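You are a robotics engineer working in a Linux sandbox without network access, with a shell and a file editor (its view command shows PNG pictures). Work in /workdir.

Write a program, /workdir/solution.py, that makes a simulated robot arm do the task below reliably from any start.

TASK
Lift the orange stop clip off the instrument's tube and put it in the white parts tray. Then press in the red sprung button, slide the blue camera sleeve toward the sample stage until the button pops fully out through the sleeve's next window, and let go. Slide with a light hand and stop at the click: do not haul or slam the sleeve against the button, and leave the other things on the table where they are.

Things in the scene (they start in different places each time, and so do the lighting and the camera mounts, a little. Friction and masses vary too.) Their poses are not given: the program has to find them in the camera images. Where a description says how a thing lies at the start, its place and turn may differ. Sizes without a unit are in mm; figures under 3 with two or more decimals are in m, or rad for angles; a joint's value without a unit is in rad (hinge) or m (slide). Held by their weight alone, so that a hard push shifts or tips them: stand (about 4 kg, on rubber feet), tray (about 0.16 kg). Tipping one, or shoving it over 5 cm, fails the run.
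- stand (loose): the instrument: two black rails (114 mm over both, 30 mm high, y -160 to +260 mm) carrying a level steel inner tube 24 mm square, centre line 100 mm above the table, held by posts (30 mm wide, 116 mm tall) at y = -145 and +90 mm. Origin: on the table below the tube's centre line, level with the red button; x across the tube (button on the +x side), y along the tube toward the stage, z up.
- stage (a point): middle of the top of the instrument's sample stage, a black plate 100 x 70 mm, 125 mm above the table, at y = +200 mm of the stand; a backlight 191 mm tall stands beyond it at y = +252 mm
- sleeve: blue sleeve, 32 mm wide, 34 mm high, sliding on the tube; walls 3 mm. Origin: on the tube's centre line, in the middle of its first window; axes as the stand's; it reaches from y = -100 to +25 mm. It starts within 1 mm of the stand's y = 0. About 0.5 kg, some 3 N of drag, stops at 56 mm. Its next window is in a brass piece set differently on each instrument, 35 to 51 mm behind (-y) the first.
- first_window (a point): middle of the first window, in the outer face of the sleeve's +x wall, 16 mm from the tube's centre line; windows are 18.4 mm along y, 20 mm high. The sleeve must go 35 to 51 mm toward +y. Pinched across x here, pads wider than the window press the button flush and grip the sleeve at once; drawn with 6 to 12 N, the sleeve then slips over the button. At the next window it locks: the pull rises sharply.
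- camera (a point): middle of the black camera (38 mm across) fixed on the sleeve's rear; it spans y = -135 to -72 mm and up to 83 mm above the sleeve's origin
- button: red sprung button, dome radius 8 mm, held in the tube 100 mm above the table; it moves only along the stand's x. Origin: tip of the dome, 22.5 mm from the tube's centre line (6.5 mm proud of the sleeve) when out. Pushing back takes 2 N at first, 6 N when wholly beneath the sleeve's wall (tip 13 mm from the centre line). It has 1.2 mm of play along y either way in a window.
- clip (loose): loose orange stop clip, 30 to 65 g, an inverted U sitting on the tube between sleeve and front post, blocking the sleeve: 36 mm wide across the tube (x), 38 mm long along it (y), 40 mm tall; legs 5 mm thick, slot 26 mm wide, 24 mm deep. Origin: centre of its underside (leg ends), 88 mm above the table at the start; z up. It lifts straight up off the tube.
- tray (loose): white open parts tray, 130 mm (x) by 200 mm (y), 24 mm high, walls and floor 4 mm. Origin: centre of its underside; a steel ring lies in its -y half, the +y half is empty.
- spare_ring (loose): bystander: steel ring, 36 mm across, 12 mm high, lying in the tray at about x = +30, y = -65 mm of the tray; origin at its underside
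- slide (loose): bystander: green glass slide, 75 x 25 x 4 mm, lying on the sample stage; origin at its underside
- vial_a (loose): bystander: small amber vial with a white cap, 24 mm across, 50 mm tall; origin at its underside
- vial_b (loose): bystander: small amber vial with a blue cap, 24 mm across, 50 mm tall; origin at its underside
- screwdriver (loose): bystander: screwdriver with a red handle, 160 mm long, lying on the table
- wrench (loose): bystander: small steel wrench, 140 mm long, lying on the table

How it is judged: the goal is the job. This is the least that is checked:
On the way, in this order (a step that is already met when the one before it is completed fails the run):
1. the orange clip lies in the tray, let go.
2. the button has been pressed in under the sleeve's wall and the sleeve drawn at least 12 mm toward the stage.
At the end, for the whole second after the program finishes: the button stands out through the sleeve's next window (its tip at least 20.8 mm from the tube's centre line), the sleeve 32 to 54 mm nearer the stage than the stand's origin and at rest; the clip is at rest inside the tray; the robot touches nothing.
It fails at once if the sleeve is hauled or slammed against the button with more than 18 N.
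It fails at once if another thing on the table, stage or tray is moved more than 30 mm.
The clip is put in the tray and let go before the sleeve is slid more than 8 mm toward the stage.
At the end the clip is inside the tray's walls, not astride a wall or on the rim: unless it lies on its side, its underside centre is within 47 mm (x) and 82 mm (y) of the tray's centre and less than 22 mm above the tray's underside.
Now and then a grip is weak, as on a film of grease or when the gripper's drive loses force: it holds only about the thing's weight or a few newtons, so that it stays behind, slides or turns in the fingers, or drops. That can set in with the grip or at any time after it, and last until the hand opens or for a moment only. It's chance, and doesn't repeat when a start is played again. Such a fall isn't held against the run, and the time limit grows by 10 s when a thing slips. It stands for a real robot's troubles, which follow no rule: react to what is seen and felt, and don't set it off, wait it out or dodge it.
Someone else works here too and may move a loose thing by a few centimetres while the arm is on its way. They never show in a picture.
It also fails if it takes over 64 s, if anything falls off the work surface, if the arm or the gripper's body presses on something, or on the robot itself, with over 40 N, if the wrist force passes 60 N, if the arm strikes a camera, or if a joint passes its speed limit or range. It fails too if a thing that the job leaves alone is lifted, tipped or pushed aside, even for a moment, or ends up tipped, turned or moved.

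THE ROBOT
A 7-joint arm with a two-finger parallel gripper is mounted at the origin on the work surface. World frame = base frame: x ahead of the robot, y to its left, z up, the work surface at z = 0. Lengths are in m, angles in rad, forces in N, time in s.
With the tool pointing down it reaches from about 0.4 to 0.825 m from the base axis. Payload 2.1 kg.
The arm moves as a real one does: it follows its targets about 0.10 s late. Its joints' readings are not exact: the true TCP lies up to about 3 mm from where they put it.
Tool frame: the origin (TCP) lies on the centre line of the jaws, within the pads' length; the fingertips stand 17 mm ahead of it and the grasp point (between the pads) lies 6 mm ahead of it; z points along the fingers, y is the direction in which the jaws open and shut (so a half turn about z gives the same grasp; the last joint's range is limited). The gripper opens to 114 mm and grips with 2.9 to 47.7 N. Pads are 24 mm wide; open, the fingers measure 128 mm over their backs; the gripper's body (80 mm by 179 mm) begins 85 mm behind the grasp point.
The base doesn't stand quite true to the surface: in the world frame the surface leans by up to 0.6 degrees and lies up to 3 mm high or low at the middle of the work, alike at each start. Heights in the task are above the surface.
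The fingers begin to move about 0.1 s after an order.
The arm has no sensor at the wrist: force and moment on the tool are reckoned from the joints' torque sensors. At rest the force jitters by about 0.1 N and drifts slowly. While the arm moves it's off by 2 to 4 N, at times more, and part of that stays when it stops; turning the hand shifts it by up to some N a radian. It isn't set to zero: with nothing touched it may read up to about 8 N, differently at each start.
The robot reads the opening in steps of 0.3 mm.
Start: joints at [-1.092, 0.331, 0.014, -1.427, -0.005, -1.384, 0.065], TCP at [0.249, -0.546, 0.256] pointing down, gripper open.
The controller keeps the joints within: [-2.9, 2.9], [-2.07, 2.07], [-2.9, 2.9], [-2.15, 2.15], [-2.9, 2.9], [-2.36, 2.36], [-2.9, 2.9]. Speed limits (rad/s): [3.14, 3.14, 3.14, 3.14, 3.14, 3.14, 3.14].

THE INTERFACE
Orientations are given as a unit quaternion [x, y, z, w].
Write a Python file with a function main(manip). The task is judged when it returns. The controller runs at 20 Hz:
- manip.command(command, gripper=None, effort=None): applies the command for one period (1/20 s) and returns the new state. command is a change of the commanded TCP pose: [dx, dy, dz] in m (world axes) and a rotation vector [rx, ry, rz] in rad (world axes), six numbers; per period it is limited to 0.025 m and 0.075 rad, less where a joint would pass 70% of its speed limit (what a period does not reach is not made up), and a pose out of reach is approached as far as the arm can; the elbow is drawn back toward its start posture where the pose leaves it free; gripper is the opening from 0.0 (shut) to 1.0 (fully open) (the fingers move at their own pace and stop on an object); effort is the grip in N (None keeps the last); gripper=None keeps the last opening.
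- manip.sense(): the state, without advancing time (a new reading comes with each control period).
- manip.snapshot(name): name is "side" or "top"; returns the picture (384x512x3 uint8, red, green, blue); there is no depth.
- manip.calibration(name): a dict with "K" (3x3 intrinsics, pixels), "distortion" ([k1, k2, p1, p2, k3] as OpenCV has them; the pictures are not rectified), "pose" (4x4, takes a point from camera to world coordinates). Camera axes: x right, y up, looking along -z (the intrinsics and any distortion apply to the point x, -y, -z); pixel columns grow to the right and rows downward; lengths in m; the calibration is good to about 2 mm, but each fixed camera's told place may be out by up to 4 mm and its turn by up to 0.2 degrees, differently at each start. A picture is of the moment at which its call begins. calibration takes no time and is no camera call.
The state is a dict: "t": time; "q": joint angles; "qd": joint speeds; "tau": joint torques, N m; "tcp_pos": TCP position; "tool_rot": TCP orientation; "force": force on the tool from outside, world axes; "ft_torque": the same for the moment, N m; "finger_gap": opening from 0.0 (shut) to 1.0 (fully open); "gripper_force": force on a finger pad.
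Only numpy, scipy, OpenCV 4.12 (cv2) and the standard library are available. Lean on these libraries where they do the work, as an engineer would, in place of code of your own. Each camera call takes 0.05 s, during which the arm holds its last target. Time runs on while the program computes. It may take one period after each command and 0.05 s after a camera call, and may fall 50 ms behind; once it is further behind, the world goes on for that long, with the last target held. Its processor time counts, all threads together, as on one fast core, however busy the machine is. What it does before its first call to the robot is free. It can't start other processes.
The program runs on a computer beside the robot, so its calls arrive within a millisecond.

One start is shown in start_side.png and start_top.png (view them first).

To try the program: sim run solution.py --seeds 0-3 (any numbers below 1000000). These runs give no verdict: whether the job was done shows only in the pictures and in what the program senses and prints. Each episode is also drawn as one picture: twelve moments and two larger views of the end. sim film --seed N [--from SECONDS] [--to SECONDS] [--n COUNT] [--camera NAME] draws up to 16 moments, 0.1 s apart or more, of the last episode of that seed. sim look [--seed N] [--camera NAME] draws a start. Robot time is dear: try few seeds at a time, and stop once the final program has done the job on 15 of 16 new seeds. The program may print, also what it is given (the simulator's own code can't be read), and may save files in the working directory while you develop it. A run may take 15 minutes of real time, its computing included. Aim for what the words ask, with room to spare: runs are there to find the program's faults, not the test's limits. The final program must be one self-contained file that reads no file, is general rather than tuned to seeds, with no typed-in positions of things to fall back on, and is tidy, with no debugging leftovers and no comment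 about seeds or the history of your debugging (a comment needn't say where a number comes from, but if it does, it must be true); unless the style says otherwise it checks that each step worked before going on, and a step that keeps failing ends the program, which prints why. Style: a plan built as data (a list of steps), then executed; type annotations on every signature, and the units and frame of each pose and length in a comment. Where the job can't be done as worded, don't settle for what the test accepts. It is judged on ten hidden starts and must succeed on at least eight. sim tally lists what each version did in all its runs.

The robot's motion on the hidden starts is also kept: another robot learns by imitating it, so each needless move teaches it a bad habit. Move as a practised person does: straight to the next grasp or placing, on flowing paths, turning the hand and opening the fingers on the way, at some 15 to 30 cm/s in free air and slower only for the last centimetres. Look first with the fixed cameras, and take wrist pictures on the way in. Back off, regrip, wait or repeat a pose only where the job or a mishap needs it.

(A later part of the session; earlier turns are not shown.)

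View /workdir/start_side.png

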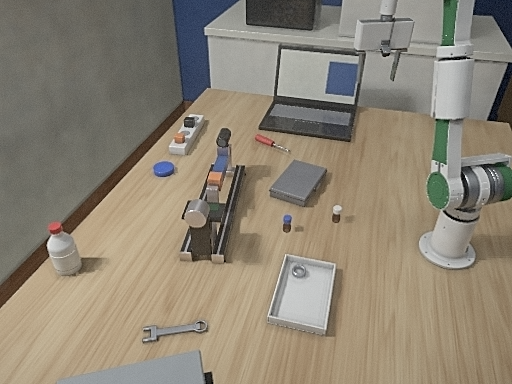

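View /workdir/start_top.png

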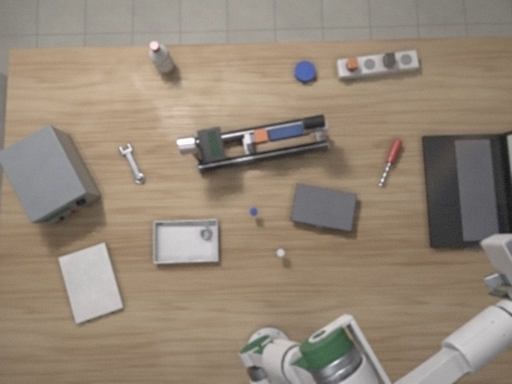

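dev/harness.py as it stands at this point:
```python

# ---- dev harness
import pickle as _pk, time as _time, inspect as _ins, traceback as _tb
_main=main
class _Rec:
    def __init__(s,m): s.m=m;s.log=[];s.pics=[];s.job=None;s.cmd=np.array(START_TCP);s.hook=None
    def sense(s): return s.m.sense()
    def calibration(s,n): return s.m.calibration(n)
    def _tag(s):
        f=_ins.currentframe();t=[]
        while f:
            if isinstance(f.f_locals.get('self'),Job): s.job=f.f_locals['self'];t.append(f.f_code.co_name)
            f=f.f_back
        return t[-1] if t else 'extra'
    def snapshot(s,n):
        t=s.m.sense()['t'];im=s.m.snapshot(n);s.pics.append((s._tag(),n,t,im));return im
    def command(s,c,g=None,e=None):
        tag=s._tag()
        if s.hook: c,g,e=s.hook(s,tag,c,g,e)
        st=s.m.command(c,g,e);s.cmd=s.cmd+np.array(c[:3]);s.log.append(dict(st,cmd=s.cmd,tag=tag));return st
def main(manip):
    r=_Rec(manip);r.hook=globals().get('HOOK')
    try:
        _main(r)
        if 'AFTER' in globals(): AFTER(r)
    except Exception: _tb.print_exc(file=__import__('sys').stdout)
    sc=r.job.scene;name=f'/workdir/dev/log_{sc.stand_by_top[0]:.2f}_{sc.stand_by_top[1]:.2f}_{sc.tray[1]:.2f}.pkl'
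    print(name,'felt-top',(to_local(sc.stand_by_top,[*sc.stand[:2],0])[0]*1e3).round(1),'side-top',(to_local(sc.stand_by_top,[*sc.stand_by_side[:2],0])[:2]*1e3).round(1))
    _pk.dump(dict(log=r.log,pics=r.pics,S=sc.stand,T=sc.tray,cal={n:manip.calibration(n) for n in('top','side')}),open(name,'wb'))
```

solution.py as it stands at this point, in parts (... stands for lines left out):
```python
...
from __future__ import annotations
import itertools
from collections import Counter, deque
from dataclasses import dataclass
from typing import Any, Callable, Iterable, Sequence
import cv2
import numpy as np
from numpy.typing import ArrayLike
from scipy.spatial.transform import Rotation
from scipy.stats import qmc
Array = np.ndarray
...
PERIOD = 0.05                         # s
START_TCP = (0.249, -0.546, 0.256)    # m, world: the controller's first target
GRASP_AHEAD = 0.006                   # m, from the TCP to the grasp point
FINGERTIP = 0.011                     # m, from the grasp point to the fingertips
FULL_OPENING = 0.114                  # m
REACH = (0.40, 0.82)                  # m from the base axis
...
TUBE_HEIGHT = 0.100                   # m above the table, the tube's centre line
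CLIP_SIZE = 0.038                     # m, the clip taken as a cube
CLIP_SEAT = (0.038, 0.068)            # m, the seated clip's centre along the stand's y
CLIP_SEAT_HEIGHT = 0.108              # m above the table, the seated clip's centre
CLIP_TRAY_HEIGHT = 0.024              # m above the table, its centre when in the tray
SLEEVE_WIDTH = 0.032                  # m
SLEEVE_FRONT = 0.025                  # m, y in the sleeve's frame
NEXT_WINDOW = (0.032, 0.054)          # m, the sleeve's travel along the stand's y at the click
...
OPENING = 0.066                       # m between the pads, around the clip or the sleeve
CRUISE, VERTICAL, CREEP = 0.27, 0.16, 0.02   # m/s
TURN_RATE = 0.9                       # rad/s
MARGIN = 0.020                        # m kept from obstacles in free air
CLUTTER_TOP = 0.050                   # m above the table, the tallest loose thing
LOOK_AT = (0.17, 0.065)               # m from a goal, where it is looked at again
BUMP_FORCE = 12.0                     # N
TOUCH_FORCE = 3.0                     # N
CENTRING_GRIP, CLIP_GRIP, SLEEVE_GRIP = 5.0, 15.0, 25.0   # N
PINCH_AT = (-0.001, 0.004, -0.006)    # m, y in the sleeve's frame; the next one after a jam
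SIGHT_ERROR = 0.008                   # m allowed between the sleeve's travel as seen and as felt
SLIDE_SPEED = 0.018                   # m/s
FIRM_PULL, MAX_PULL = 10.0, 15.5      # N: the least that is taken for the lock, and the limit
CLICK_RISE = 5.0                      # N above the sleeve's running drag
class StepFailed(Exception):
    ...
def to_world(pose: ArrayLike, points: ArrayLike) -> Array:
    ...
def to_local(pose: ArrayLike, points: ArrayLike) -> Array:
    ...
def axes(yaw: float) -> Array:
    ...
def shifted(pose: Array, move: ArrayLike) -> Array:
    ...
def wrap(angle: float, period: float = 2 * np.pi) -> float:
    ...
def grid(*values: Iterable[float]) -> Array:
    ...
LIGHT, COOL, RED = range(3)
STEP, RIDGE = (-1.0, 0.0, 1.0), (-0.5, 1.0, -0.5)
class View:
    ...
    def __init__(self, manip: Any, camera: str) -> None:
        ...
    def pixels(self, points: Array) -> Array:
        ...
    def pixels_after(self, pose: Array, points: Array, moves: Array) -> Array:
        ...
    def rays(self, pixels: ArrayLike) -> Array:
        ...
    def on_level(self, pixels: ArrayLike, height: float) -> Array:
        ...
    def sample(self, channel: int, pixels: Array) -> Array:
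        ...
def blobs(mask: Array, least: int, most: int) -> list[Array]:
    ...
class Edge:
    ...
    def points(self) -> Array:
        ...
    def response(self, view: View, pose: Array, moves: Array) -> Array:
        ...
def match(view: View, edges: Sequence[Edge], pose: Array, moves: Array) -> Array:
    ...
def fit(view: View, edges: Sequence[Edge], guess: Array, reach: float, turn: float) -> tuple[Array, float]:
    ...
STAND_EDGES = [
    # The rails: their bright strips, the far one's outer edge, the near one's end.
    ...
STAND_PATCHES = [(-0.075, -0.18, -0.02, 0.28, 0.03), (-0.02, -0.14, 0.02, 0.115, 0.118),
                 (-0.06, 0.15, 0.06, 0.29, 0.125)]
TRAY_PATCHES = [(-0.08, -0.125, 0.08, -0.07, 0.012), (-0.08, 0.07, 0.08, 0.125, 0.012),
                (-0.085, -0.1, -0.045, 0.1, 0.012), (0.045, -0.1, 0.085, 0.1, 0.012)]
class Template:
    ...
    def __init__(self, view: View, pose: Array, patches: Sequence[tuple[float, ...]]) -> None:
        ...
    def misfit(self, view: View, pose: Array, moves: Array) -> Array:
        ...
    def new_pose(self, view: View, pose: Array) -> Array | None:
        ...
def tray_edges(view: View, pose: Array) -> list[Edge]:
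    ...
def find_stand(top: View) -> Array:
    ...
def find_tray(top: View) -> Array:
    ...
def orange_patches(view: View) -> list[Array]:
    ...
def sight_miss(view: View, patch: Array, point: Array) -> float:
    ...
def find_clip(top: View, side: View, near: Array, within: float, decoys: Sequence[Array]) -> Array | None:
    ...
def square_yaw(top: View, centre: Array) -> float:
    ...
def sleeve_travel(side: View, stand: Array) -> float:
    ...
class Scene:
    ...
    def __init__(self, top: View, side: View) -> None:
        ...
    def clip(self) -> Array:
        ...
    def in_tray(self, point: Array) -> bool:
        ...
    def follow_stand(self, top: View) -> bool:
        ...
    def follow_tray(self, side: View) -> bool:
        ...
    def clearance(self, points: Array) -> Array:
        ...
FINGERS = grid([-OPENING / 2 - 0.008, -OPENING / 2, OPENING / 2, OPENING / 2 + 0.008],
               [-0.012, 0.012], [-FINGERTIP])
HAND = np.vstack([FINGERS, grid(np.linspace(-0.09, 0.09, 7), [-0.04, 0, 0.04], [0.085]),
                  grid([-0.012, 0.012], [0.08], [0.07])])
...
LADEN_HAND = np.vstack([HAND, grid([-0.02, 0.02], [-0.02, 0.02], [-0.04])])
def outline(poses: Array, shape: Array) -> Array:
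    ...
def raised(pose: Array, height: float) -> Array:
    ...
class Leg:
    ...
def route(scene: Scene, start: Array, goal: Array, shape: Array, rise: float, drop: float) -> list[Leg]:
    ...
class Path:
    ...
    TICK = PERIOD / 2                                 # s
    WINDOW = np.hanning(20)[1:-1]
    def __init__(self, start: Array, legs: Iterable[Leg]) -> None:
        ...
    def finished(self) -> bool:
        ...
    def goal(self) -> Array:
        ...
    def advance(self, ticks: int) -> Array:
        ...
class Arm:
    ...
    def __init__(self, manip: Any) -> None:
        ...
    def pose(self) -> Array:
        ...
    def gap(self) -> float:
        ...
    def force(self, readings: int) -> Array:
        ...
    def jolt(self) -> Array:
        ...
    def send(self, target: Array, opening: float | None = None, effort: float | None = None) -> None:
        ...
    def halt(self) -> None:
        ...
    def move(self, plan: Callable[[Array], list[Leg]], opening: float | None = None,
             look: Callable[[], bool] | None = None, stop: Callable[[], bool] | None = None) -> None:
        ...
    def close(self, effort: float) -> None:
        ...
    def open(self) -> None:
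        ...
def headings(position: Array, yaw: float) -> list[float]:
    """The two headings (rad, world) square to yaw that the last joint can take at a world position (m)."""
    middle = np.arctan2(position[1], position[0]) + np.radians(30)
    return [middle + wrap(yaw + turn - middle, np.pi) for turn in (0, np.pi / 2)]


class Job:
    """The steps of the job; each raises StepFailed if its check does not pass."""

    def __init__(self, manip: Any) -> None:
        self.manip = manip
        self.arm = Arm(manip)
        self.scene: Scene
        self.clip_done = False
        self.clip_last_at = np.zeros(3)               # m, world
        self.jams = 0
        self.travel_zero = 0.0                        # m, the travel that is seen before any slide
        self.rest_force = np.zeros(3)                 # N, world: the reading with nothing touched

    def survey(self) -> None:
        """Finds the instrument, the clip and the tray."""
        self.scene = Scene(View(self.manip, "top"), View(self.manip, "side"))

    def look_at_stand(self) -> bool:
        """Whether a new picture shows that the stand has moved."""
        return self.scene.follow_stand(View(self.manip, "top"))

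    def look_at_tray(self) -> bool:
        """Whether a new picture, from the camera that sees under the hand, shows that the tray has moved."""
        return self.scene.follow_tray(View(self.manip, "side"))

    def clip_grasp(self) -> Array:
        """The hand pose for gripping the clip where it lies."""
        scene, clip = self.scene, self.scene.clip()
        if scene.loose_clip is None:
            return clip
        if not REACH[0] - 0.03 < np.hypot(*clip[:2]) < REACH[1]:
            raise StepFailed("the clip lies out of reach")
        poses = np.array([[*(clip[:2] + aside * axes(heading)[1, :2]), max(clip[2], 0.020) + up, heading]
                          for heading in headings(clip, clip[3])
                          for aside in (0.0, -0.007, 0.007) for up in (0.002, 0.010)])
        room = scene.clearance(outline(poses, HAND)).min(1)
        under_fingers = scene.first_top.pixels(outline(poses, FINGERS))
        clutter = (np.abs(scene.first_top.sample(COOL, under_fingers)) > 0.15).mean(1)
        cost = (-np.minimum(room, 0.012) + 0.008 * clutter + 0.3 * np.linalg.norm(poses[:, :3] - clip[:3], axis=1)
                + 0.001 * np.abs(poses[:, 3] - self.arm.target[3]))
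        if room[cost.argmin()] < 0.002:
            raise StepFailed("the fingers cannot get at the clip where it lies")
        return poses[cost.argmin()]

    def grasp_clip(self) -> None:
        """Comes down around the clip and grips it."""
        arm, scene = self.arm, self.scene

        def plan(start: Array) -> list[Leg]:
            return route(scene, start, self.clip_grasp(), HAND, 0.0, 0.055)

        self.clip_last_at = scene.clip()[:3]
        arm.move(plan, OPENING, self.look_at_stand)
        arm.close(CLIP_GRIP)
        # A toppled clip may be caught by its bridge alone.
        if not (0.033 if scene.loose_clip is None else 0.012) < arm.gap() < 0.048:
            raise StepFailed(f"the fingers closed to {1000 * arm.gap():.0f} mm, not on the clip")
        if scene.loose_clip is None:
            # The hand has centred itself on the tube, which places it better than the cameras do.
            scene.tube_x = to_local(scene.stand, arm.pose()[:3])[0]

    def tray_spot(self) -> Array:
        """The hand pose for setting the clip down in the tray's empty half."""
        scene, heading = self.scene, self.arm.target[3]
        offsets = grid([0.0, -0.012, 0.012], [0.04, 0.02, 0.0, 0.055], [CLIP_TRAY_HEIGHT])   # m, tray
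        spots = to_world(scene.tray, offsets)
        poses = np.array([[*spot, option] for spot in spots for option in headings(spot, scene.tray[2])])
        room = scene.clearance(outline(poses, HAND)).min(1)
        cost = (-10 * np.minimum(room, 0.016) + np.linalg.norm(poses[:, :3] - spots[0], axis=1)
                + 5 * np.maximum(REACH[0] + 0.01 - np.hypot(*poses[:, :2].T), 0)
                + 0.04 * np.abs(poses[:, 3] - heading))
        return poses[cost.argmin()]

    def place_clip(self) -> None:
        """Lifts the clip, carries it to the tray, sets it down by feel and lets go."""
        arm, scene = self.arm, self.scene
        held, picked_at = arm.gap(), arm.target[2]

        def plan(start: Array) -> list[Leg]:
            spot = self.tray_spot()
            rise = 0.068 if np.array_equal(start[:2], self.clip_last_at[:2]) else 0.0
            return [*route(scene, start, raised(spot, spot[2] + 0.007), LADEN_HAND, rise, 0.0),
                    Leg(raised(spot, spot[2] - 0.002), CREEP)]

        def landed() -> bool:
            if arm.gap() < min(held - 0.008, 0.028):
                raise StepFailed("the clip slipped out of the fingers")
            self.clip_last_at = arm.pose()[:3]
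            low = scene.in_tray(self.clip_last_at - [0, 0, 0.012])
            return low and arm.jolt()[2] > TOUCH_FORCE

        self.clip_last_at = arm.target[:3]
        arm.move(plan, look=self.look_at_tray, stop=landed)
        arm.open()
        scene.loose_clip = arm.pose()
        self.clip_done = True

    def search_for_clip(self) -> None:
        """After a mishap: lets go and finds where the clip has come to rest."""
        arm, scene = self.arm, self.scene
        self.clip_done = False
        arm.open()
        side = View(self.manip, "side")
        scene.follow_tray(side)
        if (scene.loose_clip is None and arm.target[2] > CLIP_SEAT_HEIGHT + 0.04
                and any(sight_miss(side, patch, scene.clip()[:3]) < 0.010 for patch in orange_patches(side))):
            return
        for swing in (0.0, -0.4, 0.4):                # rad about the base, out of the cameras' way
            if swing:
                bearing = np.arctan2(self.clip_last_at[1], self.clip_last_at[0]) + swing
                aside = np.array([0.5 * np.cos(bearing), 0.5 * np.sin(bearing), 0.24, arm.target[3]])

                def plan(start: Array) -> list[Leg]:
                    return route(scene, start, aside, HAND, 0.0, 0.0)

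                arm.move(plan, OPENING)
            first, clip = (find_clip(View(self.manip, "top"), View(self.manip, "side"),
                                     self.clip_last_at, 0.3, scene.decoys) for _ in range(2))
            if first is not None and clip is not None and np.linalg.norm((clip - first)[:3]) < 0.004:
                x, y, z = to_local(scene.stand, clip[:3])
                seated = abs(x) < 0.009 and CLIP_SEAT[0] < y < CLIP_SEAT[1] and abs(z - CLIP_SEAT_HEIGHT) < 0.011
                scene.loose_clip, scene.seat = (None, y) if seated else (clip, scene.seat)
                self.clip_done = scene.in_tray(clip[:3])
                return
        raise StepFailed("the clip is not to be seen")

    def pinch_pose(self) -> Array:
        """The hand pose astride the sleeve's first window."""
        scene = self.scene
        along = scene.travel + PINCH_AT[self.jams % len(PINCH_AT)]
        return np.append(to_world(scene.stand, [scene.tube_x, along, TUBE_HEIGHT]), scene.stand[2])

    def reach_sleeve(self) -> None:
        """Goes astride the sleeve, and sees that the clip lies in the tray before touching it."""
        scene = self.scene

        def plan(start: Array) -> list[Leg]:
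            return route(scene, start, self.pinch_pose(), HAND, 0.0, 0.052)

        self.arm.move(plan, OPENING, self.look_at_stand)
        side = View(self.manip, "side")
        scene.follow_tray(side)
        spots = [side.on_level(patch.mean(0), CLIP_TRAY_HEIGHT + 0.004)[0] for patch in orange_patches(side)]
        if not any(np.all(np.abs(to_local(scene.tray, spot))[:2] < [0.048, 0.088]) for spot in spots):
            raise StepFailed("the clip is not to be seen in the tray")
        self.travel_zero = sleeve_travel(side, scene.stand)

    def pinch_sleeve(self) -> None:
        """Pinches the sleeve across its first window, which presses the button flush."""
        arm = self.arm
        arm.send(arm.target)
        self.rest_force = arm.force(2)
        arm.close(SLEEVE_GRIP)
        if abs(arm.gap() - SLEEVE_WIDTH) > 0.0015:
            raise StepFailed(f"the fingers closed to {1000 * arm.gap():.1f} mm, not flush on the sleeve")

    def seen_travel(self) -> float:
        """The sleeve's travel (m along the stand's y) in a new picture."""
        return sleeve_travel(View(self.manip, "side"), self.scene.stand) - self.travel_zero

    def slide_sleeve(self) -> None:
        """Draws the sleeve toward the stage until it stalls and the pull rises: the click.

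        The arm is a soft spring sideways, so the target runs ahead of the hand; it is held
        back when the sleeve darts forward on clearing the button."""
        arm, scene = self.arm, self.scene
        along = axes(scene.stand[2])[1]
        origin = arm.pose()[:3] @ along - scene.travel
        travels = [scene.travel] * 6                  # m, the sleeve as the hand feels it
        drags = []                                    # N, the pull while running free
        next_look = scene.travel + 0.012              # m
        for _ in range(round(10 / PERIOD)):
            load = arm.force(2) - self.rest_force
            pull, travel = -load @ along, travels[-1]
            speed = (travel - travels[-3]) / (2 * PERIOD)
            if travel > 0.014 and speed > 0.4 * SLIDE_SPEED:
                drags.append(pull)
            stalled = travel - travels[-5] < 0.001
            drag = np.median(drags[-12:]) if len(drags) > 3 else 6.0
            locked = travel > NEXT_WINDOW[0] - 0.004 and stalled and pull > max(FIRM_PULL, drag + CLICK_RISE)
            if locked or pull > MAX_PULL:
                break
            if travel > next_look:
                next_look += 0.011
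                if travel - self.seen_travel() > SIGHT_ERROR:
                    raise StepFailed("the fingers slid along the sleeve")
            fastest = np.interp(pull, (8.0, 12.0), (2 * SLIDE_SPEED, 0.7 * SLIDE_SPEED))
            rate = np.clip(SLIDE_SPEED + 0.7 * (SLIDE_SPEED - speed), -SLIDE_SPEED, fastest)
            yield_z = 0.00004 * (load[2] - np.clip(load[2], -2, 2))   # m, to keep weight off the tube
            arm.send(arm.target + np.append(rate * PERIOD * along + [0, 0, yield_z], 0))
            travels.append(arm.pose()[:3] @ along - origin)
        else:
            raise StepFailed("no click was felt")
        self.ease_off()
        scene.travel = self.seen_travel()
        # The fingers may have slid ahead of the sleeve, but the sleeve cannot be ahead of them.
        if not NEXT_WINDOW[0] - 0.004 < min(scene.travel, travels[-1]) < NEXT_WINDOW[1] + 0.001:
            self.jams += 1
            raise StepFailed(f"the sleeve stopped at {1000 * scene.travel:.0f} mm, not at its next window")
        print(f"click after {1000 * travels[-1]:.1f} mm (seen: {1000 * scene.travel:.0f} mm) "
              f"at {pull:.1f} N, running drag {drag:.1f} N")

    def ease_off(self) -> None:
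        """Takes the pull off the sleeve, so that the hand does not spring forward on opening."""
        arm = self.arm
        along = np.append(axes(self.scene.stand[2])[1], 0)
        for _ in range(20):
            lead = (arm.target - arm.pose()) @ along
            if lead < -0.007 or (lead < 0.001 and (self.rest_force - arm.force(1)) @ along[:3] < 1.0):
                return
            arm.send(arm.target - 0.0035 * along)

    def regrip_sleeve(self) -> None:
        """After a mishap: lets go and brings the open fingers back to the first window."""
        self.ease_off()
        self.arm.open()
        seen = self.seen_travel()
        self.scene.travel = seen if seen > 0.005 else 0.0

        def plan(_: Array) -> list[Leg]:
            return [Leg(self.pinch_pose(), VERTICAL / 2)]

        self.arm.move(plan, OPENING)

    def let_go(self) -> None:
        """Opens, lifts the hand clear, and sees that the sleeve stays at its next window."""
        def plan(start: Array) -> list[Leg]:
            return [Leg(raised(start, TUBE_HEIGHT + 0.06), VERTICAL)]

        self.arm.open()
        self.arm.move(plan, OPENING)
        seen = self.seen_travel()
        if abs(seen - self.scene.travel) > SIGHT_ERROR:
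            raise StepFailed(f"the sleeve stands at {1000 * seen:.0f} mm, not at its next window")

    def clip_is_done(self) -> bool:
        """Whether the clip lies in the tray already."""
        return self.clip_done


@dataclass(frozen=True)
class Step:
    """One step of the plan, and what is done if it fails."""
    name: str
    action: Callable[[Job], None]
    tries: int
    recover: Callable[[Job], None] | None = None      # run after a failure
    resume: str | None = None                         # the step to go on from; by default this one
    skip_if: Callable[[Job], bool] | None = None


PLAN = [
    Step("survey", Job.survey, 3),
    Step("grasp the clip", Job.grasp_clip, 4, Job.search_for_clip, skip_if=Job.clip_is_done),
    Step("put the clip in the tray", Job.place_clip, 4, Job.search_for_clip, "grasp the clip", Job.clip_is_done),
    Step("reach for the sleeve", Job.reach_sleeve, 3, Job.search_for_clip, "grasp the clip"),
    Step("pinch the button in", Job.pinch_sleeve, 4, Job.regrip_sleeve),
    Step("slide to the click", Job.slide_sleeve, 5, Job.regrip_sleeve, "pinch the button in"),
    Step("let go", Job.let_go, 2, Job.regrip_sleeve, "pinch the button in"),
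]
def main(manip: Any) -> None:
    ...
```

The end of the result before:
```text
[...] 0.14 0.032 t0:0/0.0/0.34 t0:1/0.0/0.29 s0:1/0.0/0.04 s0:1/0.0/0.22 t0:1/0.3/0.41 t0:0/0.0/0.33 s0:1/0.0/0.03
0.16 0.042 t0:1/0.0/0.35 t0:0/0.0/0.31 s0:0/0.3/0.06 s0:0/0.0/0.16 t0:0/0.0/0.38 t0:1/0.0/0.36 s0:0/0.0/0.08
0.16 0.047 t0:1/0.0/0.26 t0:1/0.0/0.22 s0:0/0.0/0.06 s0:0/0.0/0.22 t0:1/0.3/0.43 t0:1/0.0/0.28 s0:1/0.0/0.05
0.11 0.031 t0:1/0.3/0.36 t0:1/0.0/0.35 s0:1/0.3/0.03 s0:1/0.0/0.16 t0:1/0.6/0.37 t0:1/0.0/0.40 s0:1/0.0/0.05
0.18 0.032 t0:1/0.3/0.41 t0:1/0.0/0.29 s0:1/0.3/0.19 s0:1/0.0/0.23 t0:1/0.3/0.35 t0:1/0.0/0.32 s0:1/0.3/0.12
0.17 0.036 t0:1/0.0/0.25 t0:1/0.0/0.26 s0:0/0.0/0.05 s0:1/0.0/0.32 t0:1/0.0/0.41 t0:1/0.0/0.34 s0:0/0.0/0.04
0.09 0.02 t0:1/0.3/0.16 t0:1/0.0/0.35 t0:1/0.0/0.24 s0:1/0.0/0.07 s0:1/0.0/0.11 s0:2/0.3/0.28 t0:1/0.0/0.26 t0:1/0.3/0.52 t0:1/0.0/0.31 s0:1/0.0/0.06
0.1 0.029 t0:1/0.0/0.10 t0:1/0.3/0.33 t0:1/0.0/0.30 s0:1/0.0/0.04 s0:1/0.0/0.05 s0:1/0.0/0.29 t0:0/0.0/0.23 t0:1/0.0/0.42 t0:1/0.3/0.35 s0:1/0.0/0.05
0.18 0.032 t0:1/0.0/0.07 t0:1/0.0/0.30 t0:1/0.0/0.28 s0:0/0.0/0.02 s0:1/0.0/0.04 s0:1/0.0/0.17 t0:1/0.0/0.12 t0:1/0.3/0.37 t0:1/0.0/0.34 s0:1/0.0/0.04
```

```bash
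cd /workdir; mv dev/log_* dev/old; python3 - <<'E'
import re
s=open('dev/harness.py').read()
s=s.replace("{sc.stand_by_top[0]:.2f}_{sc.stand_by_top[1]:.2f}","{sc.stand[0]:.2f}_{sc.stand[1]:.2f}")
s=re.sub(r"    print\(name.*\n","    print(name,'tube_x',round(sc.tube_x*1e3,1))\n",s)
open('dev/harness.py','w').write(s)
E
cat > dev/fault.py <<'E'
_st={'n':0,'m':0,'done':False}
def HOOK(r,tag,c,g,e):
    j=r.job;p=to_local(j.scene.stand,j.arm.pose()[:3])
    if tag=='place_clip' and _st['n']<DUR and (_st['n'] or (p[0]<-DROPX and p[2]>DROPZ)):
        _st['n']+=1
        if _st['n']==1: print('INJECT drop',p.round(3))
        g=.0385/.114 if _st['n']<DUR else 0.
    if tag=='slide_sleeve' and not _st['done'] and (_st['m'] or p[1]>SLIPY):
        if not _st['m']: print('INJECT slip',p.round(3))
        _st['m']+=1;g=SLIPG/.114
    if tag=='regrip_sleeve' and _st['m']: _st['done']=True
    return c,g,e
E
mk(){ (cat solution.py dev/harness.py; echo "DROPX,DROPZ,DUR,SLIPY,SLIPG=$2"; cat dev/fault.py) > dev/f$1.py; sim run dev/f$1.py --seeds $1 > dev/f$1.txt 2>&1; }
declare -f mk > dev/mk.sh
mk 11 "-1,0,9,-1,.035"; mk 12 "-1,.14,3,.020,.033"; mk 13 ".03,0,3,.033,.033"; mk 14 ".09,0,3,1,0"; cat dev/f1?.txt
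```

```text
seed 11: ran (22.52 s, 0.12 s of it while the program computed)
  peaks (forces smoothed over 0.04 s; joint_speed as a share of its limit): {'wrist_N': 9.98, 'joint_speed': 0.29}
  printed:
    INJECT drop [-0.     0.056  0.107]
    put the clip in the tray: the clip slipped out of the fingers
    INJECT slip [ 0.001 -0.     0.099]
    slide to the click: the fingers slid along the sleeve
    click after 38.6 mm (seen: 43 mm) at 10.7 N, running drag 4.7 N
    done: the clip is in the tray and the sleeve is locked at its next window
    /workdir/dev/log_0.59_0.03_0.26.pkl tube_x 1.3
seed 11 drawn, picture: /workdir/pics/film_22_11.png
1 run
seed 12: ran (23.92 s, 0.12 s of it while the program computed)
  peaks (forces smoothed over 0.04 s; joint_speed as a share of its limit): {'wrist_N': 10.75, 'joint_speed': 0.26}
  printed:
    INJECT drop [-0.004  0.048  0.146]
    put the clip in the tray: the clip slipped out of the fingers
    INJECT slip [0.    0.02  0.099]
    slide to the click: the fingers slid along the sleeve
    click after 37.4 mm (seen: 38 mm) at 10.3 N, running drag 3.9 N
    done: the clip is in the tray and the sleeve is locked at its next window
    /workdir/dev/log_0.66_0.01_-0.23.pkl tube_x -0.9
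seed 12 drawn, picture: /workdir/pics/film_23_12.png
1 run
seed 13: ran (10.72 s, 0.07 s of it while the program computed)
  peaks (forces smoothed over 0.04 s; joint_speed as a share of its limit): {'wrist_N': 2.19, 'joint_speed': 0.24}
  printed:
    INJECT drop [-0.036  0.079  0.194]
    put the clip in the tray: the clip slipped out of the fingers
    grasp the clip: the fingers cannot get at the clip where it lies
    grasp the clip: the fingers cannot get at the clip where it lies
    grasp the clip: the fingers cannot get at the clip where it lies
    grasp the clip: the fingers cannot get at the clip where it lies
    giving up on 'grasp the clip': it has failed 4 times
    /workdir/dev/log_0.68_-0.01_0.31.pkl tube_x -1.8
seed 13 drawn, picture: /workdir/pics/film_24_13.png
1 run
seed 14: ran (21.82 s, 0.07 s of it while the program computed)
  peaks (forces smoothed over 0.04 s; joint_speed as a share of its limit): {'wrist_N': 14.75, 'joint_speed': 0.33}
  printed:
    INJECT drop [-0.092  0.241  0.222]
    put the clip in the tray: the clip slipped out of the fingers
    click after 42.1 mm (seen: 42 mm) at 10.8 N, running drag 4.4 N
    done: the clip is in the tray and the sleeve is locked at its next window
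    /workdir/dev/log_0.63_-0.16_0.18.pkl tube_x 0.4
seed 14 drawn, picture: /workdir/pics/film_25_14.png
1 run
```

View /workdir/pics/film_24_13.png

View /workdir/pics/film_25_14.png

```bash
cd /workdir; python3 dev/plot.py dev/log_0.59_0.03* dev/log_0.66* dev/log_0.63*
```

View /workdir/dev/o.png

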